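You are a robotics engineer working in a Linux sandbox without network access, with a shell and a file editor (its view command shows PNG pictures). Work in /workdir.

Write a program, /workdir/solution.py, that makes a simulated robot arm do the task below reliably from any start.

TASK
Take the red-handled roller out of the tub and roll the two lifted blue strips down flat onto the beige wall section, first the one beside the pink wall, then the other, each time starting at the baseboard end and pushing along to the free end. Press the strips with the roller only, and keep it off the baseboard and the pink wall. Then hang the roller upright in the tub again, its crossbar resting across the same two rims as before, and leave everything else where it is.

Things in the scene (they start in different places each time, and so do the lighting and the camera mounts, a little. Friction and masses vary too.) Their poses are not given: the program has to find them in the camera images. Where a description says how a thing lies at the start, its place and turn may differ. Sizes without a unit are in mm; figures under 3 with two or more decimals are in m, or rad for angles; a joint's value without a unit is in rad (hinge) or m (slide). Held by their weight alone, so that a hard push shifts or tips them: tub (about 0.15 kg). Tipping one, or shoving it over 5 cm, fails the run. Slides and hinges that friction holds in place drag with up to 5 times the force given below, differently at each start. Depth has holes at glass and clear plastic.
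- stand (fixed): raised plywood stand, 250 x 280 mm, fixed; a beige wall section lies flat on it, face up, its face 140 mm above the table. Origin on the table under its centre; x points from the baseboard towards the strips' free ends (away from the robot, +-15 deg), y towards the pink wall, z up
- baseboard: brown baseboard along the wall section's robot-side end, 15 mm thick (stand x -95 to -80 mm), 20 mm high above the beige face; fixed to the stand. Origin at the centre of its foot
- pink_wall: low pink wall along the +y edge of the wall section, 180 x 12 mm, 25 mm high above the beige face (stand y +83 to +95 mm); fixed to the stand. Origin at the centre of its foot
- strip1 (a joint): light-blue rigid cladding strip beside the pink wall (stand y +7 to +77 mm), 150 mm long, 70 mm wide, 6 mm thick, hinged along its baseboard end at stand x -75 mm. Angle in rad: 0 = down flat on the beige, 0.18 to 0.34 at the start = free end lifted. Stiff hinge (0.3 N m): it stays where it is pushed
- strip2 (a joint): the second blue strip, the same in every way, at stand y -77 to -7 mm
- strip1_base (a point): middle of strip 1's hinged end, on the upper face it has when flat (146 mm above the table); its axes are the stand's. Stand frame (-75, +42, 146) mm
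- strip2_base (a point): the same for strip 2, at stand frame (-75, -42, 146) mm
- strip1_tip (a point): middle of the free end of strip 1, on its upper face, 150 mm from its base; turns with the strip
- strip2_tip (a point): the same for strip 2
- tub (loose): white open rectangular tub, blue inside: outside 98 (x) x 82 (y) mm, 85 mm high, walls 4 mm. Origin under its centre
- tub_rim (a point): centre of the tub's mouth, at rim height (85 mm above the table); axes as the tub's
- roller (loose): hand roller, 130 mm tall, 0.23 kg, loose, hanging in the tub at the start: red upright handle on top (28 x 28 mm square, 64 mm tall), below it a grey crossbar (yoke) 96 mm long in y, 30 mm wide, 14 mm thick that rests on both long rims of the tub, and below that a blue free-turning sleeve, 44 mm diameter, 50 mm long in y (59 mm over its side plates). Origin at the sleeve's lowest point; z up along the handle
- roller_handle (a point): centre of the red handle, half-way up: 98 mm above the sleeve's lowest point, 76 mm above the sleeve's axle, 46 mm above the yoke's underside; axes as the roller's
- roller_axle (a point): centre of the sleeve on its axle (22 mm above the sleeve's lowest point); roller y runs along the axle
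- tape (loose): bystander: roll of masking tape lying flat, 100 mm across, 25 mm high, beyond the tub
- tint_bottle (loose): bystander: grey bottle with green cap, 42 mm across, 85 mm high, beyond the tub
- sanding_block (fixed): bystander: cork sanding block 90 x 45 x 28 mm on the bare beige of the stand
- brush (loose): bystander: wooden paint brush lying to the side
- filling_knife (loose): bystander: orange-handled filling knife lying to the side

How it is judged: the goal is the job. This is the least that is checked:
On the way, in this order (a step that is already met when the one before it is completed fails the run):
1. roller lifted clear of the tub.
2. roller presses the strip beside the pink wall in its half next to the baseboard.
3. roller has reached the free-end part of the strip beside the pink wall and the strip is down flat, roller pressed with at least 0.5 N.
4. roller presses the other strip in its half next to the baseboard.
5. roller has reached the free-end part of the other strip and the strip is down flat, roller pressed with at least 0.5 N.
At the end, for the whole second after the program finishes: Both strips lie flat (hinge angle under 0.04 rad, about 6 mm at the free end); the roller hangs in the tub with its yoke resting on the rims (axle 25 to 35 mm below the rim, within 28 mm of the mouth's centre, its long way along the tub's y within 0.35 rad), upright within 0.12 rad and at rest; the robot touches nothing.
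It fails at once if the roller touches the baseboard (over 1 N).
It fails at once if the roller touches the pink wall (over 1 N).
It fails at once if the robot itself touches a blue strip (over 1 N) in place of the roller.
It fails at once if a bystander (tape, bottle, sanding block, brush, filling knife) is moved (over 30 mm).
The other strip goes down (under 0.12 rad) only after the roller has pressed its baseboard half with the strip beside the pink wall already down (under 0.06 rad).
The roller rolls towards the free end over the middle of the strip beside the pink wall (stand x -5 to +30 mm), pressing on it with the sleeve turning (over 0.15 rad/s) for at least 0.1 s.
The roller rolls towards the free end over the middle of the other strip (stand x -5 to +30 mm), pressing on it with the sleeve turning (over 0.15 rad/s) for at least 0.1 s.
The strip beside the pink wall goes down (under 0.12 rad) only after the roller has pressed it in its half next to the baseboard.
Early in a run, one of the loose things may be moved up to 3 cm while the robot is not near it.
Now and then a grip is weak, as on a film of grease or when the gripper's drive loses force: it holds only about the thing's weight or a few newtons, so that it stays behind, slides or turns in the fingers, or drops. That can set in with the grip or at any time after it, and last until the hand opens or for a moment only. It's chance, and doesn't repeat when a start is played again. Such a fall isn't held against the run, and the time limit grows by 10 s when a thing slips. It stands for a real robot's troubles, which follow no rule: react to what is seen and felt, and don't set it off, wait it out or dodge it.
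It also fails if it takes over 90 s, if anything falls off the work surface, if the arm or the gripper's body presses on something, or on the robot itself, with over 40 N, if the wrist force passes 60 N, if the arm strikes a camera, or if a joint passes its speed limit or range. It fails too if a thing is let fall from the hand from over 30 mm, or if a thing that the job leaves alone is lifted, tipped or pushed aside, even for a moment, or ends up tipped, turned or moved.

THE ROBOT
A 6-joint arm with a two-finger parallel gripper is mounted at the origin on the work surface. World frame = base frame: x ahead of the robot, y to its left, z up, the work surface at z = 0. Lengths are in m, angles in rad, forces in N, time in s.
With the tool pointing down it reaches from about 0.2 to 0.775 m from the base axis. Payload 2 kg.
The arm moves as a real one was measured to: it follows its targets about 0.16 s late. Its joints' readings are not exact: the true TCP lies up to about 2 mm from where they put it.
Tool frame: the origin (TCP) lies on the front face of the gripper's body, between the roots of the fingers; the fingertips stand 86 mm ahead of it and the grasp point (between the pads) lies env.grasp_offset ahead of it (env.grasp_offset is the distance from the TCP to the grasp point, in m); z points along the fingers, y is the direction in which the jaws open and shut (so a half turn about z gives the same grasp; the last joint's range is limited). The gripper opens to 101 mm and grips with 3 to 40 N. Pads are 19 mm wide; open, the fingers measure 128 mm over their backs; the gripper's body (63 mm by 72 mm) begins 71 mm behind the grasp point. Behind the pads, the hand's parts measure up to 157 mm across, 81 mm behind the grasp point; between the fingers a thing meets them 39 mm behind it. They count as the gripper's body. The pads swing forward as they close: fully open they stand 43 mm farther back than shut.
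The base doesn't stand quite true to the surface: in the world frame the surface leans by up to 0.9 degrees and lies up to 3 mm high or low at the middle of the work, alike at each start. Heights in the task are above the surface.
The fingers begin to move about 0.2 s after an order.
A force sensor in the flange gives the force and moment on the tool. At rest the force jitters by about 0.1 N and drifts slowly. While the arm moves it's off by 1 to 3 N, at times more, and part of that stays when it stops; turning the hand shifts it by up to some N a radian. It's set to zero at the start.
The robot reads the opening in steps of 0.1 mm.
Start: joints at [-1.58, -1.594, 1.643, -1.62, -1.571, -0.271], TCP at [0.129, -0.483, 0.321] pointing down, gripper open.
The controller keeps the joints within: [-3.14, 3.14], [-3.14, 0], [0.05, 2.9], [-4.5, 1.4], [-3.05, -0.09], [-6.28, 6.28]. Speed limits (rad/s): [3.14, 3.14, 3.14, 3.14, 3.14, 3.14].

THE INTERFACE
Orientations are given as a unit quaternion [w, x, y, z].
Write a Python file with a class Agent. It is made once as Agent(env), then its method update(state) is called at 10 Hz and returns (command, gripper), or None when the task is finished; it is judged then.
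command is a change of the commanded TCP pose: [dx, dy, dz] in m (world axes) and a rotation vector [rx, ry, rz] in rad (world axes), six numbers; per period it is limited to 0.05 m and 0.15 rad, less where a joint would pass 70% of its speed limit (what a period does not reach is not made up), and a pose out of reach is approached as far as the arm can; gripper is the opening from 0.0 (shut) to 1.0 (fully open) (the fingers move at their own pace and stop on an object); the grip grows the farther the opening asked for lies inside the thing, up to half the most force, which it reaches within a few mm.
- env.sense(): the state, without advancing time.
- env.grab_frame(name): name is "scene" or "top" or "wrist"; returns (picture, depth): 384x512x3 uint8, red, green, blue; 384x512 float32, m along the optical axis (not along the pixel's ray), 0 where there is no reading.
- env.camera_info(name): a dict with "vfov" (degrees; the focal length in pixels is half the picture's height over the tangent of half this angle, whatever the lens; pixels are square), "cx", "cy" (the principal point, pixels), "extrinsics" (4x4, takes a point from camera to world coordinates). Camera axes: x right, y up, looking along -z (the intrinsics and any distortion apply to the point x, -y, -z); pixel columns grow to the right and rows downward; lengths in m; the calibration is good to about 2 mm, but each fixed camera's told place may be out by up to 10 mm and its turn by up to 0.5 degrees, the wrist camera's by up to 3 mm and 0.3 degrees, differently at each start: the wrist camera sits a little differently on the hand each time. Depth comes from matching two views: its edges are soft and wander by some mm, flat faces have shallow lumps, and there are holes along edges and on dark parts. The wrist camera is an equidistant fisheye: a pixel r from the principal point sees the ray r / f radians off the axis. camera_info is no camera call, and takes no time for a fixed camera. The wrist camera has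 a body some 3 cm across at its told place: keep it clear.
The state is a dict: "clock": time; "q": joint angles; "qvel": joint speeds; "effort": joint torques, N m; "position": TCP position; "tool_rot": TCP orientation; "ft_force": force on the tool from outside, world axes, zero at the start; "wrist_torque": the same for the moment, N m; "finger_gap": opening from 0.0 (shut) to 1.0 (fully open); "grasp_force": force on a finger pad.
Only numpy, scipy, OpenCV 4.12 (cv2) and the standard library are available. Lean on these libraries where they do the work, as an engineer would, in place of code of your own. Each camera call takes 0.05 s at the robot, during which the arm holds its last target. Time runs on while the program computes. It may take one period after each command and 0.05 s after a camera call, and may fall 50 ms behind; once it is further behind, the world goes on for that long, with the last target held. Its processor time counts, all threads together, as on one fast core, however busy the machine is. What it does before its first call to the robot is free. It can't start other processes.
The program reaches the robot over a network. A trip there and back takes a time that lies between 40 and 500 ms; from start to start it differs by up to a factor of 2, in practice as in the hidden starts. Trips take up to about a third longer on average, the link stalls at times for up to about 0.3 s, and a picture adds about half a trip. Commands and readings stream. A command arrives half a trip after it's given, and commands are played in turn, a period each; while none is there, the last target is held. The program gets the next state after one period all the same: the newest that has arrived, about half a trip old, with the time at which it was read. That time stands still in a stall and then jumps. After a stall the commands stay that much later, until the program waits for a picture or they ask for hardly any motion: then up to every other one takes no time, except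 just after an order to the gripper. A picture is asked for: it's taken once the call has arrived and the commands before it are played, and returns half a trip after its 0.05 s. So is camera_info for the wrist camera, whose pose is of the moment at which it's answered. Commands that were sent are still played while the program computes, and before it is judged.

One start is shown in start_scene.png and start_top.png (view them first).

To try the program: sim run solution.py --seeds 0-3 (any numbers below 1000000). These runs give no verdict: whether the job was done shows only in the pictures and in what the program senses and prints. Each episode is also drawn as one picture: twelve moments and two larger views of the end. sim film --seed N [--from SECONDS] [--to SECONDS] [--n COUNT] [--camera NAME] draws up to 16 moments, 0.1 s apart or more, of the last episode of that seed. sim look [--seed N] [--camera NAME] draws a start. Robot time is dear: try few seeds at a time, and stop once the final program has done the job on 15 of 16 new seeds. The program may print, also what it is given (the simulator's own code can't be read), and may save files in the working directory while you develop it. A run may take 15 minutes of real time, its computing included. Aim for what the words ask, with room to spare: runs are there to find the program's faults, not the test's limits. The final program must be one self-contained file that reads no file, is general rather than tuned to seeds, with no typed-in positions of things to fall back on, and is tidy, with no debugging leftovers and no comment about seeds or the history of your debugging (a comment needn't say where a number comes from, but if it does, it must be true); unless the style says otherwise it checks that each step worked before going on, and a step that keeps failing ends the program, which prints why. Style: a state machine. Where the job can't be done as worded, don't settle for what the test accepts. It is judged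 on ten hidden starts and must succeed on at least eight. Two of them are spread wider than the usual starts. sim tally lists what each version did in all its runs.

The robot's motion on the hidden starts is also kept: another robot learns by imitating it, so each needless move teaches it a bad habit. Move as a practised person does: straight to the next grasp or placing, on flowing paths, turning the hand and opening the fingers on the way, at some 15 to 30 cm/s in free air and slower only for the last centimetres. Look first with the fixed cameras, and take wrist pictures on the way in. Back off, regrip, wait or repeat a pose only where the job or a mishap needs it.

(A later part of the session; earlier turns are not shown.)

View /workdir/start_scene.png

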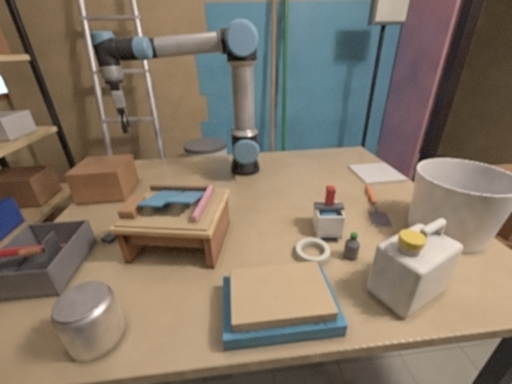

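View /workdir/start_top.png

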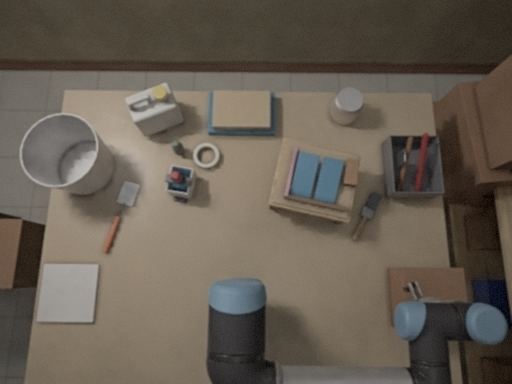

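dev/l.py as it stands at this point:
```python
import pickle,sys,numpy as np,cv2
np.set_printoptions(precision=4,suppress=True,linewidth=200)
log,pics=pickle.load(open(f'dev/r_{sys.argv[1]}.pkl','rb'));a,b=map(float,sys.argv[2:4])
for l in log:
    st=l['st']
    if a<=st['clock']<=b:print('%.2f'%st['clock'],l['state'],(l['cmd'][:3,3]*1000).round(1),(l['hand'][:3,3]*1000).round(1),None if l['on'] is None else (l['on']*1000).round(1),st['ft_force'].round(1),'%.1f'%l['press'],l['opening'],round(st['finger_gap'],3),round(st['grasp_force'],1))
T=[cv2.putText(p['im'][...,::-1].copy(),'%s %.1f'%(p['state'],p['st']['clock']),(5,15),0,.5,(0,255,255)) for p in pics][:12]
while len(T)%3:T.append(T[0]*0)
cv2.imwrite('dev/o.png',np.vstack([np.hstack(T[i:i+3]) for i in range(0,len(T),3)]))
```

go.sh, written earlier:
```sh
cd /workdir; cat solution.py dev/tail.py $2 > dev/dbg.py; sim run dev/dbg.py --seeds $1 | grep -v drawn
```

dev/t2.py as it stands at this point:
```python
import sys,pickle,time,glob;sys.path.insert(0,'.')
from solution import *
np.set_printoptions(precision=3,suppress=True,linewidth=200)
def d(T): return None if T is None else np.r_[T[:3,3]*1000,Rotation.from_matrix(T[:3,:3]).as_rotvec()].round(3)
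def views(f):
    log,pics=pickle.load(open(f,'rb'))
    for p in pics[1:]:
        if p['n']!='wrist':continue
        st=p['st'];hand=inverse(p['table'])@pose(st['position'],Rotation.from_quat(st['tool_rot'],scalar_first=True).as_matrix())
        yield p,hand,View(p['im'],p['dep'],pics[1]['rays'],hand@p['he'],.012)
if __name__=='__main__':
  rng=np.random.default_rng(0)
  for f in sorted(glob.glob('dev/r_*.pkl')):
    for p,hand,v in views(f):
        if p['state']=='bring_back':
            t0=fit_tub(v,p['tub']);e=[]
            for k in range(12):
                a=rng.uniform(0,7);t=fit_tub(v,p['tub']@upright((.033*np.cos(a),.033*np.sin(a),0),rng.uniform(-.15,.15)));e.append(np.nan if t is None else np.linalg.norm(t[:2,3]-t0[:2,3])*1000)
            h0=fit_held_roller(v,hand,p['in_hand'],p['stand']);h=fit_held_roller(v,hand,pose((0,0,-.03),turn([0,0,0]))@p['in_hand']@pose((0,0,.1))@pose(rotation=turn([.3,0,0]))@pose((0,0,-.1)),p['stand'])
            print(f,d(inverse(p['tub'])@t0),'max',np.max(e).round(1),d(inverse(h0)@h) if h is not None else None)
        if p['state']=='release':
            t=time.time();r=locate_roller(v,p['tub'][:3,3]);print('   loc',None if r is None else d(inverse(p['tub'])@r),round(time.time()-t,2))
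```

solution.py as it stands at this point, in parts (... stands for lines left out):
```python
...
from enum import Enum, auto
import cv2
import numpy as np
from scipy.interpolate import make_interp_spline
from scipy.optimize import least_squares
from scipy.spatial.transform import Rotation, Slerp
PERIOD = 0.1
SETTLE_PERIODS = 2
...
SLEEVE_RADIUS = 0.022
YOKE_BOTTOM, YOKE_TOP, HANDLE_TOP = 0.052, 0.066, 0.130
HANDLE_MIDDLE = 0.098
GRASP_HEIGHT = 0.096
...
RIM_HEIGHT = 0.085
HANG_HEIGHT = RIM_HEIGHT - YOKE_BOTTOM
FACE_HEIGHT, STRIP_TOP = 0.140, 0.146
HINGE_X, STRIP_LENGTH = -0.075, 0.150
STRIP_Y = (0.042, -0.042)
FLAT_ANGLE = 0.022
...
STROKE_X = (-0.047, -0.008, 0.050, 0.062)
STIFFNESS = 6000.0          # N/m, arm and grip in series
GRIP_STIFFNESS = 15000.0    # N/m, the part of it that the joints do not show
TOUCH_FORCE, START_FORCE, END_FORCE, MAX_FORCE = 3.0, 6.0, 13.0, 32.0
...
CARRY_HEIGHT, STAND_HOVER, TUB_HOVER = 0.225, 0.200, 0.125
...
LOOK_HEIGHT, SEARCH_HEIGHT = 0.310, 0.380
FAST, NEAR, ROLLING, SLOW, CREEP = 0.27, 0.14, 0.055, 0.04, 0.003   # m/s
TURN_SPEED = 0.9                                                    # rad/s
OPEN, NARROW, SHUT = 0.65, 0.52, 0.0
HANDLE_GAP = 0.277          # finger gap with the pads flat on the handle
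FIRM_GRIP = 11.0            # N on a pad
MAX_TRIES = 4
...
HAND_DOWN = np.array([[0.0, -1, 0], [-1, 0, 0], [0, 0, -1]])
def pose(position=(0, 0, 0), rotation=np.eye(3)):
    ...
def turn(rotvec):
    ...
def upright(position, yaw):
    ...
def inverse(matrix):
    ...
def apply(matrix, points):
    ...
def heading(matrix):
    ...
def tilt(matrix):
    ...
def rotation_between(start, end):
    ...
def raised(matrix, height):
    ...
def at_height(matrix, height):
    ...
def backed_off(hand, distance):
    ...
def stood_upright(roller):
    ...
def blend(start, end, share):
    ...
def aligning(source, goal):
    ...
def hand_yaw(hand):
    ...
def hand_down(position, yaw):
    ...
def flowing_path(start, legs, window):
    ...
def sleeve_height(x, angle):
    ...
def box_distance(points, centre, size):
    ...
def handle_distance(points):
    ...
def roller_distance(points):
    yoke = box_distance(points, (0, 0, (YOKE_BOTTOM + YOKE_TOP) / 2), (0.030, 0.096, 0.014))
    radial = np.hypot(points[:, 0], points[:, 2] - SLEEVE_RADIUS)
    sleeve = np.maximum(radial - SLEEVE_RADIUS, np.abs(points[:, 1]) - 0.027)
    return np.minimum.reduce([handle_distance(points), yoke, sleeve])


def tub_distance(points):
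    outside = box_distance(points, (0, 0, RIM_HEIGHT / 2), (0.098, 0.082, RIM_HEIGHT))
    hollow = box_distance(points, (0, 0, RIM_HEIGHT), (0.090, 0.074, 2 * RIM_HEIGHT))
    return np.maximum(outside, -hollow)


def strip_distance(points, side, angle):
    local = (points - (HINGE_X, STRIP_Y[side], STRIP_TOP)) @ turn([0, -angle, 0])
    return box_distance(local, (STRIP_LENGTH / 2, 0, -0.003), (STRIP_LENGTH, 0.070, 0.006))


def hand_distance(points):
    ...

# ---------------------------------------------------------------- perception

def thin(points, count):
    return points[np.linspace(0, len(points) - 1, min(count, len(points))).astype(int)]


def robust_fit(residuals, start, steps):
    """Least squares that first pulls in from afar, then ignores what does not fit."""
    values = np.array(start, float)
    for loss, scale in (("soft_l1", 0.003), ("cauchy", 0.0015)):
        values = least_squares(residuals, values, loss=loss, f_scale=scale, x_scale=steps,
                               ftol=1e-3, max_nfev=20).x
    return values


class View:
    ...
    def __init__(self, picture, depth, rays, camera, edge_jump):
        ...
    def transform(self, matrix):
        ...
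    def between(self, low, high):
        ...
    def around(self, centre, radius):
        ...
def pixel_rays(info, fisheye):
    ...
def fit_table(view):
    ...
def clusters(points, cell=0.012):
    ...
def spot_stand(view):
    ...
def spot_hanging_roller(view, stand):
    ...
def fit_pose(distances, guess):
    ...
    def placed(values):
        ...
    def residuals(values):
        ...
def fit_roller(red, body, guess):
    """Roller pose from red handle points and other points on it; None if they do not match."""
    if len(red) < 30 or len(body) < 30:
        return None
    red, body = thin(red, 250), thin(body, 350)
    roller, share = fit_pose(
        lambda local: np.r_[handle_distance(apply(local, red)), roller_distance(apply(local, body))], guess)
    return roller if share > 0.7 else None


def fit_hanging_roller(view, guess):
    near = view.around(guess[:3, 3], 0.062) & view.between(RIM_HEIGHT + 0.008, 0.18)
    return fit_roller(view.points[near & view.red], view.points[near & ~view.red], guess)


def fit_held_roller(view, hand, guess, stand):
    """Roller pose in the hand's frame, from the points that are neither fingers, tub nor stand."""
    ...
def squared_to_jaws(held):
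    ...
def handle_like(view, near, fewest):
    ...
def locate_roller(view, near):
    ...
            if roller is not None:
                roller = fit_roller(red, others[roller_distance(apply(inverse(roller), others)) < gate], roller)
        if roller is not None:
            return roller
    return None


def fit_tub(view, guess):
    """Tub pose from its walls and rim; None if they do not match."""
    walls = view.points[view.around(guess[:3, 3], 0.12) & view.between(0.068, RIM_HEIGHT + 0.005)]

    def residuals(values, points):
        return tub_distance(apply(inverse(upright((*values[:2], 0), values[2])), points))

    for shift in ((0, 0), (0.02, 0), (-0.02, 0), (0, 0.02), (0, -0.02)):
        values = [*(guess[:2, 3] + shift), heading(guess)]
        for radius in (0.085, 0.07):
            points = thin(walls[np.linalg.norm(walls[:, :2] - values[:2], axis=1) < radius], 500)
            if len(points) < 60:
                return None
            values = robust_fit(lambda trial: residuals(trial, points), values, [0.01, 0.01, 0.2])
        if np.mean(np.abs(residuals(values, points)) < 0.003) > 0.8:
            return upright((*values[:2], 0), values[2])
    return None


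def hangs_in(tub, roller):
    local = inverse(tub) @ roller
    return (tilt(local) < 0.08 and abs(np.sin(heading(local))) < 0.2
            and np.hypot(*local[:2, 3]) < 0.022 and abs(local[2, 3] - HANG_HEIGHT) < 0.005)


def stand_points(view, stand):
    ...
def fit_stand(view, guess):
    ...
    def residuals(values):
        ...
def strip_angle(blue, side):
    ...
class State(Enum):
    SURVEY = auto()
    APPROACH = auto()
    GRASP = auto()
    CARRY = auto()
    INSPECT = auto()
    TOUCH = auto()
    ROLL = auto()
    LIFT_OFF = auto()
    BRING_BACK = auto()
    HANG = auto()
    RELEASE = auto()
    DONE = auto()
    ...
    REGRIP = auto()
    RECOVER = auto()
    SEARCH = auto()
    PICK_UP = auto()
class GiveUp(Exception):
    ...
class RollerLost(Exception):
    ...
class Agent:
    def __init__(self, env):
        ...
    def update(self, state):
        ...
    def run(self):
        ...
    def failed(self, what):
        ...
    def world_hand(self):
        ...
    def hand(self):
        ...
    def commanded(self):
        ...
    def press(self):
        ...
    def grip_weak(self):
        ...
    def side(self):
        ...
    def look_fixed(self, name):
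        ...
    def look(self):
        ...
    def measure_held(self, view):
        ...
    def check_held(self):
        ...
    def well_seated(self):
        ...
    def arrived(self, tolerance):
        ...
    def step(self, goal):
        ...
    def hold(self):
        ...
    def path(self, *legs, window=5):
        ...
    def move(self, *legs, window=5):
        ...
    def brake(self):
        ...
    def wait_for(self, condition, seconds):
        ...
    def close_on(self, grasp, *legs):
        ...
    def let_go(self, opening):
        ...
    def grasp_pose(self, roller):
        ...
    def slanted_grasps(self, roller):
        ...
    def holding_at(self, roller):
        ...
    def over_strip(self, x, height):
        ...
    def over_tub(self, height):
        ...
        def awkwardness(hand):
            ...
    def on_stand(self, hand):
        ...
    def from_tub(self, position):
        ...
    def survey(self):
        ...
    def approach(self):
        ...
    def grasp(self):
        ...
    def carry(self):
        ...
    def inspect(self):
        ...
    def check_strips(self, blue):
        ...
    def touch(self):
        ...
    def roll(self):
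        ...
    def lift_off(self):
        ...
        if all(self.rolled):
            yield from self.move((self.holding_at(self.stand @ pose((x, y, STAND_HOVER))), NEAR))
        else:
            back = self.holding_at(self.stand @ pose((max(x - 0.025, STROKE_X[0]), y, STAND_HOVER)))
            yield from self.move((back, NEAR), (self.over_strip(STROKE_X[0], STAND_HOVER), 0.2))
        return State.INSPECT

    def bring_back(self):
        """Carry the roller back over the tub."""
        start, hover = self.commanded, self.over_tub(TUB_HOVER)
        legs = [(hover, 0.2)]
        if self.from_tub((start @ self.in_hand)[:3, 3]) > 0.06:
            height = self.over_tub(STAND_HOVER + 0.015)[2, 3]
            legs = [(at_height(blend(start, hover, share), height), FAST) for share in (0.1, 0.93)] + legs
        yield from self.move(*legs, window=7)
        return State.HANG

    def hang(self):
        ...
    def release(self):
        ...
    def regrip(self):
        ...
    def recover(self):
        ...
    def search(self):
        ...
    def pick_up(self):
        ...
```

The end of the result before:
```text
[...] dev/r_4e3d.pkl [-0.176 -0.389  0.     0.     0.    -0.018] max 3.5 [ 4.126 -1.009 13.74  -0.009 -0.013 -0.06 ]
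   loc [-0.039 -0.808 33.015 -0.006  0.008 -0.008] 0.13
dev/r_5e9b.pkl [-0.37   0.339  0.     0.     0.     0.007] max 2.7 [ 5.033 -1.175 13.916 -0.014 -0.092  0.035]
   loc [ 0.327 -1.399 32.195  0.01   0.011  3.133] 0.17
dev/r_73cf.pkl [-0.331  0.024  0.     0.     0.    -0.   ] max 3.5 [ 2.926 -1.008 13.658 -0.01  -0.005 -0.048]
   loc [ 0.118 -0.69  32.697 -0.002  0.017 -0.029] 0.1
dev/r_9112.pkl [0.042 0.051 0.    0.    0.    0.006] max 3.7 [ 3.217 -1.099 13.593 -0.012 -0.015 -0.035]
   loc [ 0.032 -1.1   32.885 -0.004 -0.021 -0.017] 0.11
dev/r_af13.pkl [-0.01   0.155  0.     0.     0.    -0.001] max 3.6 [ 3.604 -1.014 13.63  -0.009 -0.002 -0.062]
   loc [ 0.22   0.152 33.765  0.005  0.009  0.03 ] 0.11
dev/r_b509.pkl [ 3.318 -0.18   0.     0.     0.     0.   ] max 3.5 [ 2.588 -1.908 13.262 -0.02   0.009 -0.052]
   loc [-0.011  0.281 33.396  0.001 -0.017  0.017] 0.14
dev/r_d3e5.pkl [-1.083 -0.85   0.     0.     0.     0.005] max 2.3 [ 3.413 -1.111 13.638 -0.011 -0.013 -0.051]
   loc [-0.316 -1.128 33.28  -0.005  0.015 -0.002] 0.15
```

```bash
cd /workdir; python3 - <<'E'
s=open('solution.py').read()
def rep(a,b):
    global s
    assert s.count(a)==1,a
    s=s.replace(a,b)
def cut(a,b,new):
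    global s
    i=s.index(a);j=s.index(b,i) if b else len(s)
    s=s[:i]+new+s[j:]
cut("def tub_distance","def strip_distance",'''def rim_distance(points):
    """Seen from above, to the middle line of the tub's rim."""
    return box_distance(points[:, :2], (0, 0), (0.094, 0.078))


''')
cut("def fit_tub","def hangs_in",'''def fit_tub(view, guess):
    """Tub pose from its rim; None if it does not match."""
    rim = view.points[view.around(guess[:3, 3], 0.12) & view.between(RIM_HEIGHT - 0.007, RIM_HEIGHT + 0.005)]

    def residuals(values, points):
        return rim_distance(apply(inverse(upright((*values[:2], 0), values[2])), points))

    for shift in ((0, 0), (0.02, 0), (-0.02, 0), (0, 0.02), (0, -0.02)):
        values = [*(guess[:2, 3] + shift), heading(guess)]
        for radius in (0.085, 0.07):
            points = thin(rim[np.linalg.norm(rim[:, :2] - values[:2], axis=1) < radius], 500)
            if len(points) < 60:
                return None
            values = robust_fit(lambda trial: residuals(trial, points), values, [0.01, 0.01, 0.2], 0.004)
        if np.mean(np.abs(residuals(values, points)) < 0.004) > 0.8:
            return upright((*values[:2], 0), values[2])
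    return None


''')
rep("def robust_fit(residuals, start, steps):","def robust_fit(residuals, start, steps, noise=0.0015):")
rep('(("soft_l1", 0.003), ("cauchy", 0.0015))','(("soft_l1", 2 * noise), ("cauchy", noise))')
rep('''    red, body = thin(red, 250), thin(body, 350)
    roller, share = fit_pose(
        lambda local: np.r_[handle_distance(apply(local, red)), roller_distance(apply(local, body))], guess)
    return roller if share > 0.7 else None
''','''    red, body = thin(red, 250), thin(body, 350)

    def distances(local):
        return np.r_[handle_distance(apply(local, red)), roller_distance(apply(local, body))]

    roller = guess
    for _ in range(3):      # the handle's top tells how far the guess has slid along the handle
        slide = np.percentile(apply(inverse(roller), red)[:, 2], 95) - HANDLE_TOP
        roller, share = fit_pose(distances, roller @ pose((0, 0, slide)))
        if abs(slide) < 0.004:
            break
    return roller if share > 0.7 else None
''')
open('solution.py','w').write(s)
E
cat >> dev/t2.py <<'E'
        if p['state'] in('approach','release','bring_back'):
            g=p['tub'] if p['tub'] is not None else pickle.load(open(f,'rb'))[1][2]['tub']
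            t=fit_tub(v,g);m=v.around(t[:3,3],.07)&v.between(.078,.09);print('      ',p['state'],d(inverse(g)@t),m.sum(),np.mean(abs(rim_distance(apply(inverse(t),v.points[m])))<.004).round(2))
E
sed -i "s/    for p,hand,v in views(f):/    for p,hand,v in views(f):/" dev/t2.py; OMP_NUM_THREADS=1 python3 dev/t2.py 2>&1 | head -60
```

```text
       approach [-0.782 -0.939  0.     0.     0.     0.059] 611 1.0
dev/r_0c39.pkl [-1.274 -0.757  0.     0.     0.     0.062] max 0.0 [ 0. -0. -0. -0.  0.  0.]
       bring_back [-1.274 -0.757  0.     0.     0.     0.062] 767 1.0
   loc [-0.446 -1.386 33.045 -0.006  0.016  0.013] 0.14
       release [ 0.116 -1.617  0.     0.     0.    -0.001] 821 0.99
Traceback (most recent call last):
  File "/workdir/dev/t2.py", line 24, in <module>
    g=p['tub'] if p['tub'] is not None else pickle.load(open(f,'rb'))[1][2]['tub']
                                            ~~~~~~~~~~~~~~~~~~~~~~~~~~~~^^^
IndexError: list index out of range
```

```bash
cd /workdir; rm dev/r_3bfa.pkl dev/r_682f.pkl; OMP_NUM_THREADS=1 python3 dev/t2.py 2>&1 | head -60; sh dev/go.sh 6,11 | cut -c1-200
```

```text
       approach [-0.782 -0.939  0.     0.     0.     0.059] 611 1.0
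dev/r_0c39.pkl [-1.274 -0.757  0.     0.     0.     0.062] max 0.0 [ 0. -0. -0. -0.  0.  0.]
       bring_back [-1.274 -0.757  0.     0.     0.     0.062] 767 1.0
   loc [-0.446 -1.386 33.045 -0.006  0.016  0.013] 0.14
       release [ 0.116 -1.617  0.     0.     0.    -0.001] 821 0.99
       approach [-1.355 -2.129  0.     0.     0.     0.001] 604 1.0
dev/r_3d75.pkl [-1.048 -1.181  0.     0.     0.     0.007] max 0.0 [ 0.017 -0.014 -0.006 -0.    -0.001  0.001]
       bring_back [-1.048 -1.181  0.     0.     0.     0.007] 745 1.0
   loc [ 0.183 -1.323 32.581 -0.006 -0.011  0.02 ] 0.13
       release [-0.097 -1.619  0.     0.     0.     0.002] 837 1.0
       approach [-1.086 -2.311  0.     0.     0.     0.007] 694 1.0
dev/r_4968.pkl [-0.382 -1.196  0.     0.     0.     0.007] max 0.0 [-0. -0. -0. -0.  0. -0.]
       bring_back [-0.382 -1.196  0.     0.     0.     0.007] 732 1.0
   loc [ 0.696 -2.649 31.871 -0.017 -0.025  0.006] 0.12
       release [ 0.405 -2.003  0.     0.     0.    -0.005] 871 1.0
       approach [-1.086 -2.329  0.     0.     0.    -0.007] 724 0.99
dev/r_4e3d.pkl [-0.552 -1.652  0.     0.     0.    -0.009] max 0.0 [ 0.  0.  0.  0.  0. -0.]
       bring_back [-0.552 -1.652  0.     0.     0.    -0.009] 767 1.0
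   loc [-0.039 -0.808 33.015 -0.006  0.008 -0.008] 0.13
       release [-0.094 -1.544  0.     0.     0.     0.01 ] 824 1.0
       approach [-0.377 -2.23   0.     0.     0.    -0.002] 498 0.99
dev/r_5e9b.pkl [-0.563 -1.131  0.     0.     0.     0.007] max 0.0 [ 0.  0.  0.  0. -0.  0.]
       bring_back [-0.563 -1.131  0.     0.     0.     0.007] 736 1.0
   loc [ 0.343 -1.464 32.204 -0.011 -0.012 -3.141] 0.17
       release [ 0.158 -1.89   0.     0.     0.     0.001] 782 1.0
       approach [-0.967 -2.232  0.     0.     0.     0.004] 677 0.99
dev/r_73cf.pkl [-0.639 -1.195  0.     0.     0.    -0.004] max 0.0 [ 0.121  0.01   0.003  0.    -0.004 -0.003]
       bring_back [-0.639 -1.195  0.     0.     0.    -0.004] 758 1.0
   loc [ 0.118 -0.69  32.697 -0.002  0.017 -0.029] 0.13
       release [ 0.39  -1.792  0.     0.     0.     0.   ] 824 1.0
       approach [-0.084 -2.095  0.     0.     0.     0.005] 688 1.0
dev/r_9112.pkl [-0.231 -1.39   0.     0.     0.     0.008] max 0.0 [ 0.  0.  0.  0. -0. -0.]
       bring_back [-0.231 -1.39   0.     0.     0.     0.008] 708 1.0
   loc [ 0.032 -1.1   32.885 -0.004 -0.021 -0.017] 0.13
       release [ 0.413 -1.963  0.     0.     0.    -0.002] 888 0.99
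       approach [-0.391 -2.258  0.     0.     0.     0.006] 674 1.0
dev/r_af13.pkl [-0.551 -1.189  0.     0.     0.    -0.   ] max 0.0 [-0. -0.  0. -0.  0. -0.]
       bring_back [-0.551 -1.189  0.     0.     0.    -0.   ] 738 1.0
   loc [ 0.207  0.216 33.776  0.005  0.009  0.031] 0.15
       release [-0.454 -1.819  0.     0.     0.    -0.001] 848 1.0
       approach [ 2.093 -0.686  0.     0.     0.    -0.041] 727 1.0
dev/r_b509.pkl [ 2.514  0.301  0.     0.     0.    -0.044] max 0.0 [ 0.  0.  0.  0. -0.  0.]
       bring_back [ 2.514  0.301  0.     0.     0.    -0.044] 825 1.0
   loc [-0.014  0.282 33.396  0.001 -0.017  0.017] 0.13
       release [-0.361  0.665  0.     0.     0.    -0.039] 901 1.0
       approach [-1.164 -1.84   0.     0.     0.    -0.   ] 698 1.0
dev/r_d3e5.pkl [-1.446 -2.149  0.     0.     0.     0.008] max 0.0 [-0.  0. -0.  0.  0.  0.]
       bring_back [-1.446 -2.149  0.     0.     0.     0.008] 762 1.0
   loc [-0.338 -1.121 33.285 -0.005  0.016 -0.003] 0.14
       release [ 0.259 -1.78   0.     0.     0.    -0.002] 842 1.0
seed 6: ran (30.99 s, 0.16 s of it while the program computed)
  peaks (forces smoothed over 0.04 s; joint_speed as a share of its limit): {'wrist_N': 14.13, 'joint_speed': 0.28}
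  printed:
    id 533a
    3.2 approach roller [ 507.606 -305.907   32.987    0.       0.      -0.138] tub [ 510.635 -304.535    0.       0.       0.      -0.139]
    5.3 s: the grip is weak.
    6.0 hang held [ 0.044 -0.167 -5.464 -0.003 -0.     0.   ] ang None gap 0.277 gf 6.1 tub [ 510.452 -304.759    0.       0.       0.      -0.136] F 0.0 z 33.5
    12.1 inspect held [ 0.49   0.041 -0.173  0.001  0.     0.   ] ang [0.325 0.192] gap 0.274 gf 18.3
    13.6 touch offset 0.2
    15.9 roll F 7 10 11 10 9 9 8 7 7 6 6 6 5 6 5 5 5 4 4 3 3 4 11
    17.9 inspect held [ 0.837  0.292 -0.186  0.004  0.     0.   ] ang [-0.004  0.191] gap 0.274 gf 18.3
    19.1 touch offset -0.1
    21.5 roll F 3 6 9 11 11 12 13 12 10 9 9 9 9 8 7 7 6 6 6 5 5 5 10 14
    22.9 inspect held [ 0.741  0.127 -0.17   0.002  0.     0.   ] ang [-0.006 -0.005] gap 0.274 gf 18.3
    27.7 hang held [ 0.997 -0.132 -0.18  -0.001 -0.     0.   ] ang [-0.006 -0.005] gap 0.274 gf 18.3 tub [ 510.285 -305.152    0.       0.       0.      -0.14 ] F -0.3 z 35.3
    Done: both strips are flat and the roller hangs in the tub.
seed 11: ran (30.27 s, 0.26 s of it while the program computed)
  peaks (forces smoothed over 0.04 s; joint_speed as a share of its limit): {'wrist_N': 22.43, 'joint_speed': 0.25}
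  printed:
    id 85ce
    4.4 approach roller [483.962  77.479  32.641   0.      0.      0.25 ] tub [486.99  75.88   0.     0.     0.     0.22]
    9.6 inspect held [ 0.043 -0.645 -0.415 -0.004 -0.     0.   ] ang [0.324 0.196] gap 0.273 gf 22.6
    11.4 touch offset -0.7
    14.7 roll F 4 5 6 6 6 6 7 7 7 6 6 6 5 5 10 10 9 10 10 9 8 8 8 7 7 6 6 7 7 7 7 7 9
    16.8 inspect held [ 0.694  0.065  3.487 -0.004 -0.     0.   ] ang [-0.001  0.197] gap 0.273 gf 22.6
    18.5 touch offset -0.6
    20.9 roll F 5 8 11 14 16 17 18 21 21 19 17 16 14 14 12 12 11 11 11 10 10 10 20 22
    22.4 inspect held [-0.354 -0.174  3.353 -0.007 -0.     0.   ] ang [0.012 0.008] gap 0.273 gf 22.6
    26.8 hang held [-0.08   0.043  3.484 -0.004 -0.     0.   ] ang [0.012 0.008] gap 0.273 gf 22.6 tub [487.501  75.819   0.      0.      0.      0.229] F 1.0 z 35.7
    Done: both strips are flat and the roller hangs in the tub.
2 run
```

```bash
cd /workdir; sed -i 's/view.between(RIM_HEIGHT - 0.007, RIM_HEIGHT + 0.005)/view.between(RIM_HEIGHT - 0.006, RIM_HEIGHT + 0.005)/' solution.py
cat > dev/drop.py <<'E'

_B2=Agent
class Agent(_B2):
    _k=0
    def update(s,st):
        r=super().update(st)
        if r is None: return r
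        if s._k==0 and s._state=='carry' and s.from_tub(s.commanded[:3,3])>DIST: s._k=1;print('TEST drop',st['clock'])
        if 1<=s._k<=4: s._k+=1;return r[0],0.4
        return r
DIST=0.10
E
cat > dev/weak.py <<'E'

_B2=Agent
class Agent(_B2):
    _k=0
    def update(s,st):
        r=super().update(st)
        if r is None: return r
        if s._k==0 and s._state==WHEN[0] and s.on_stand(s.commanded)[0]>WHEN[1]: s._k=1;print('TEST weak',st['clock'])
        if s._k==1 and r[1]>0: s._k=2
        if s._k==1: return r[0],0.266
        return r
WHEN=('roll',-0.04)
E
sh dev/go.sh 12-13 dev/weak.py | cut -c1-200;  sh dev/go.sh 2,5,9 dev/drop.py | cut -c1-200
```

```text
seed 12: ran (30.94 s, 0.16 s of it while the program computed)
  peaks (forces smoothed over 0.04 s; joint_speed as a share of its limit): {'wrist_N': 16.82, 'joint_speed': 0.32}
  printed:
    id 8280
    4.6 approach roller [519.564 207.692  32.205   0.      0.     -0.347] tub [513.56  211.34    0.      0.      0.     -0.304]
    10.6 inspect held [ 1.468 -1.653 -0.702 -0.007 -0.     0.   ] ang [0.231 0.205] gap 0.274 gf 18.2
    12.3 touch offset -0.9
    TEST weak 12.5333
    14.7 roll F 4 8 11 14 14 15 16 17 14 13 12 11 10 10 10 10 10 8 9 7 7 7 13 15
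    16.8 inspect held [ 1.565 -1.58  -0.632 -0.006 -0.     0.   ] ang [-0.003  0.203] gap 0.274 gf 18.2
    18.4 touch offset -0.9
    20.8 roll F 4 7 10 13 13 15 14 17 18 17 15 13 13 12 11 10 11 10 9 9 9 7 12 13
    22.3 inspect held [ 1.648 -1.454 -0.678 -0.006  0.     0.   ] ang [ 0.005 -0.001] gap 0.274 gf 18.1
    27.5 hang held [ 1.841 -1.553 -0.623 -0.006  0.     0.   ] ang [ 0.005 -0.001] gap 0.274 gf 18.1 tub [513.812 210.589   0.      0.      0.     -0.312] F -0.5 z 34.4
    Done: both strips are flat and the roller hangs in the tub.
seed 13: ran (30.22 s, 0.12 s of it while the program computed)
  peaks (forces smoothed over 0.04 s; joint_speed as a share of its limit): {'wrist_N': 18.33, 'joint_speed': 0.32}
  printed:
    id 485b
    4.6 approach roller [533.642 144.684  32.244   0.      0.     -0.446] tub [528.983 146.05    0.      0.      0.     -0.396]
    10.0 inspect held [-0.335 -1.174 -0.944 -0.012 -0.    -0.   ] ang [0.25  0.294] gap 0.274 gf 18.2
    11.9 touch offset -1.2
    TEST weak 12.1083
    14.3 roll F 5 9 11 15 17 17 16 13 13 12 11 9 9 9 8 7 7 6 7 6 6 6 16 17
    16.4 inspect held [-0.335 -0.913 -0.87  -0.01   0.    -0.   ] ang [-0.006  0.291] gap 0.274 gf 18.2
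    18.1 touch offset -1.3
    20.5 roll F 3 6 9 12 13 14 15 17 18 15 14 14 13 12 11 11 11 10 10 9 9 9 14 17
    22.1 inspect held [-0.229 -1.038 -0.862 -0.011  0.    -0.   ] ang [-0.    -0.001] gap 0.274 gf 18.1
    26.7 hang held [-0.695 -0.978 -0.845 -0.011  0.    -0.   ] ang [-0.    -0.001] gap 0.274 gf 18.1 tub [529.049 146.414   0.      0.      0.     -0.398] F -0.5 z 34.7
    Done: both strips are flat and the roller hangs in the tub.
2 run
seed 2: ran (60.13 s, 0.39 s of it while the program computed)
  peaks (forces smoothed over 0.04 s; joint_speed as a share of its limit): {'wrist_N': 21.8, 'joint_speed': 0.31}
  printed:
    id cfa6
    4.4 approach roller [407.097 154.74   32.758   0.      0.      0.308] tub [401.046 152.63    0.      0.      0.      0.314]
    TEST drop 7.8417
    8.9 s: the roller left the hand.
    10.9 search roller [433.716   8.245  21.669   0.565   1.567  -0.523] tilt 1.64
    24.1 pick_up q [ 0.139 -1.085  1.102 -0.748 -1.696 -0.122] gap 0.273
    26.2 hang held [ -1.097 -66.12   33.979  -0.665   0.665   1.466] ang None gap 0.273 gf 19.1 tub [402.642 152.095   0.      0.      0.      0.322] F -0.8 z 36.3
    31.0 approach roller [402.219 151.83   32.748   0.      0.      0.323] tub [402.208 152.387   0.      0.      0.      0.323]
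    40.0 inspect held [ 0.981  2.88  -0.03   0.001  0.    -0.   ] ang [0.225 0.179] gap 0.274 gf 18.8
    41.5 touch offset -0.1
    44.0 roll F 3 6 9 11 11 10 10 9 8 7 7 7 5 5 5 5 5 5 4 4 4 5 15 19 19 19
    46.2 inspect held [ 0.416  2.557 -0.028 -0.002  0.    -0.   ] ang [-0.001  0.179] gap 0.274 gf 18.9
    47.5 touch offset -0.0
    49.9 roll F 4 6 8 11 12 12 13 14 17 19 17 14 13 12 12 12 11 11 10 9 9 9 14 15
    51.5 inspect held [ 0.995  2.72   0.016 -0.     0.    -0.   ] ang [0.01  0.005] gap 0.274 gf 18.9
    56.6 hang held [ 0.124  2.593  0.037 -0.002  0.    -0.   ] ang [0.01  0.005] gap 0.274 gf 18.9 tub [400.616 152.066   0.      0.      0.      0.319] F 0.5 z 35.7
    Done: both strips are flat and the roller hangs in the tub.
seed 5: ran (25.22 s, 0.23 s of it while the program computed)
  peaks (forces smoothed over 0.04 s; joint_speed as a share of its limit): {'wrist_N': 2.77, 'joint_speed': 0.33}
  printed:
    id f218
    4.8 approach roller [539.853 299.055  33.188   0.      0.     -0.362] tub [532.069 299.62    0.      0.      0.     -0.365]
    TEST drop 8.05
    9.1 s: the roller left the hand.
    10.9 search roller [515.683 176.447  21.339   0.739   1.517  -0.696] tilt 1.64
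    19.6 pick_up q [ 0.622 -1.459  1.992 -2.669 -2.243  0.788] gap 0.273
    20.2 s: the roller and the tub are not both seen.
    20.2 hang held [ 0.    66.113 32.921  0.664  0.664 -1.467] ang None gap 0.273 gf 19.5 tub [532.069 299.62    0.      0.      0.     -0.365] F 0.0 z 124.6
    21.4 s: the roller and the tub are not both seen.
    21.4 hang held [ 0.    66.113 32.921  0.664  0.664 -1.467] ang None gap 0.273 gf 19.5 tub [532.069 299.62    0.      0.      0.     -0.365] F 0.0 z 124.6
    22.6 s: the roller and the tub are not both seen.
    22.6 hang held [ 0.    66.113 32.921  0.664  0.664 -1.467] ang None gap 0.273 gf 19.5 tub [532.069 299.62    0.      0.      0.     -0.365] F 0.0 z 124.6
    Stopped in HANG: the roller and the tub are not both seen, 4 times.
seed 9: ran (25.0 s, 0.26 s of it while the program computed)
  peaks (forces smoothed over 0.04 s; joint_speed as a share of its limit): {'wrist_N': 13.43, 'joint_speed': 0.33}
  printed:
    id cdd1
    4.7 approach roller [525.819 250.439  32.364   0.      0.      0.211] tub [522.358 246.146   0.      0.      0.      0.209]
    TEST drop 7.9583
    8.9 s: the roller left the hand.
    10.6 search roller [507.184 109.591  20.177   1.147  -0.047  -0.005] tilt 1.15
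    19.4 pick_up q [-0.286 -1.297  1.61  -1.187 -0.698  3.878] gap 0.272
    19.9 s: the roller and the tub are not both seen.
    19.9 hang held [ 0.    76.333 47.214  1.05   0.     0.   ] ang None gap 0.272 gf 20.6 tub [522.358 246.146   0.      0.      0.      0.209] F 0.0 z 124.8
    21.2 s: the roller and the tub are not both seen.
    21.2 hang held [ 0.    76.333 47.214  1.05   0.     0.   ] ang None gap 0.272 gf 20.6 tub [522.358 246.146   0.      0.      0.      0.209] F 0.0 z 124.8
    22.4 s: the roller and the tub are not both seen.
    22.4 hang held [ 0.    76.333 47.214  1.05   0.     0.   ] ang None gap 0.272 gf 20.6 tub [522.358 246.146   0.      0.      0.      0.209] F 0.0 z 124.8
    Stopped in HANG: the roller and the tub are not both seen, 4 times.
3 run
```

```bash
cd /workdir; python3 - <<'E'
import pickle,cv2,numpy as np
R=[]
for k in('cfa6','f218','cdd1'):
    log,pics=pickle.load(open(f'dev/r_{k}.pkl','rb'));R.append(np.hstack([p['im'][...,::-1] for p in pics[2:5]]))
cv2.imwrite('dev/o.png',np.vstack(R))
E
ls -t pics | head -3; python3 dev/l.py 8280 12.4 14 | cut -c1-140 | awk '{print $1,$NF}' | tr '\n' ';'; python3 - <<'E'
import pickle,cv2,numpy as np
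R=[]
for k in('cfa6','f218','cdd1'):
    log,pics=pickle.load(open(f'/workdir/dev/r_{k}.pkl','rb'));R.append(np.hstack([p['im'][...,::-1] for p in pics[2:5]]))
cv2.imwrite('/workdir/dev/o.png',np.vstack(R))
E
```

View /workdir/dev/o.png

```text
film_31_9.png
film_31_5.png
film_31_2.png
12.43 19.0;12.53 19.4;12.63 19.8;12.72 19.8;12.83 19.9;12.88 20.0;13.03 20.2;13.12 20.0;13.22 19.8;13.33 19.7;13.43 19.6;13.53 19.5;13.63 19.4;13.73 19.3;13.83 19.3;13.93 19.2;
```

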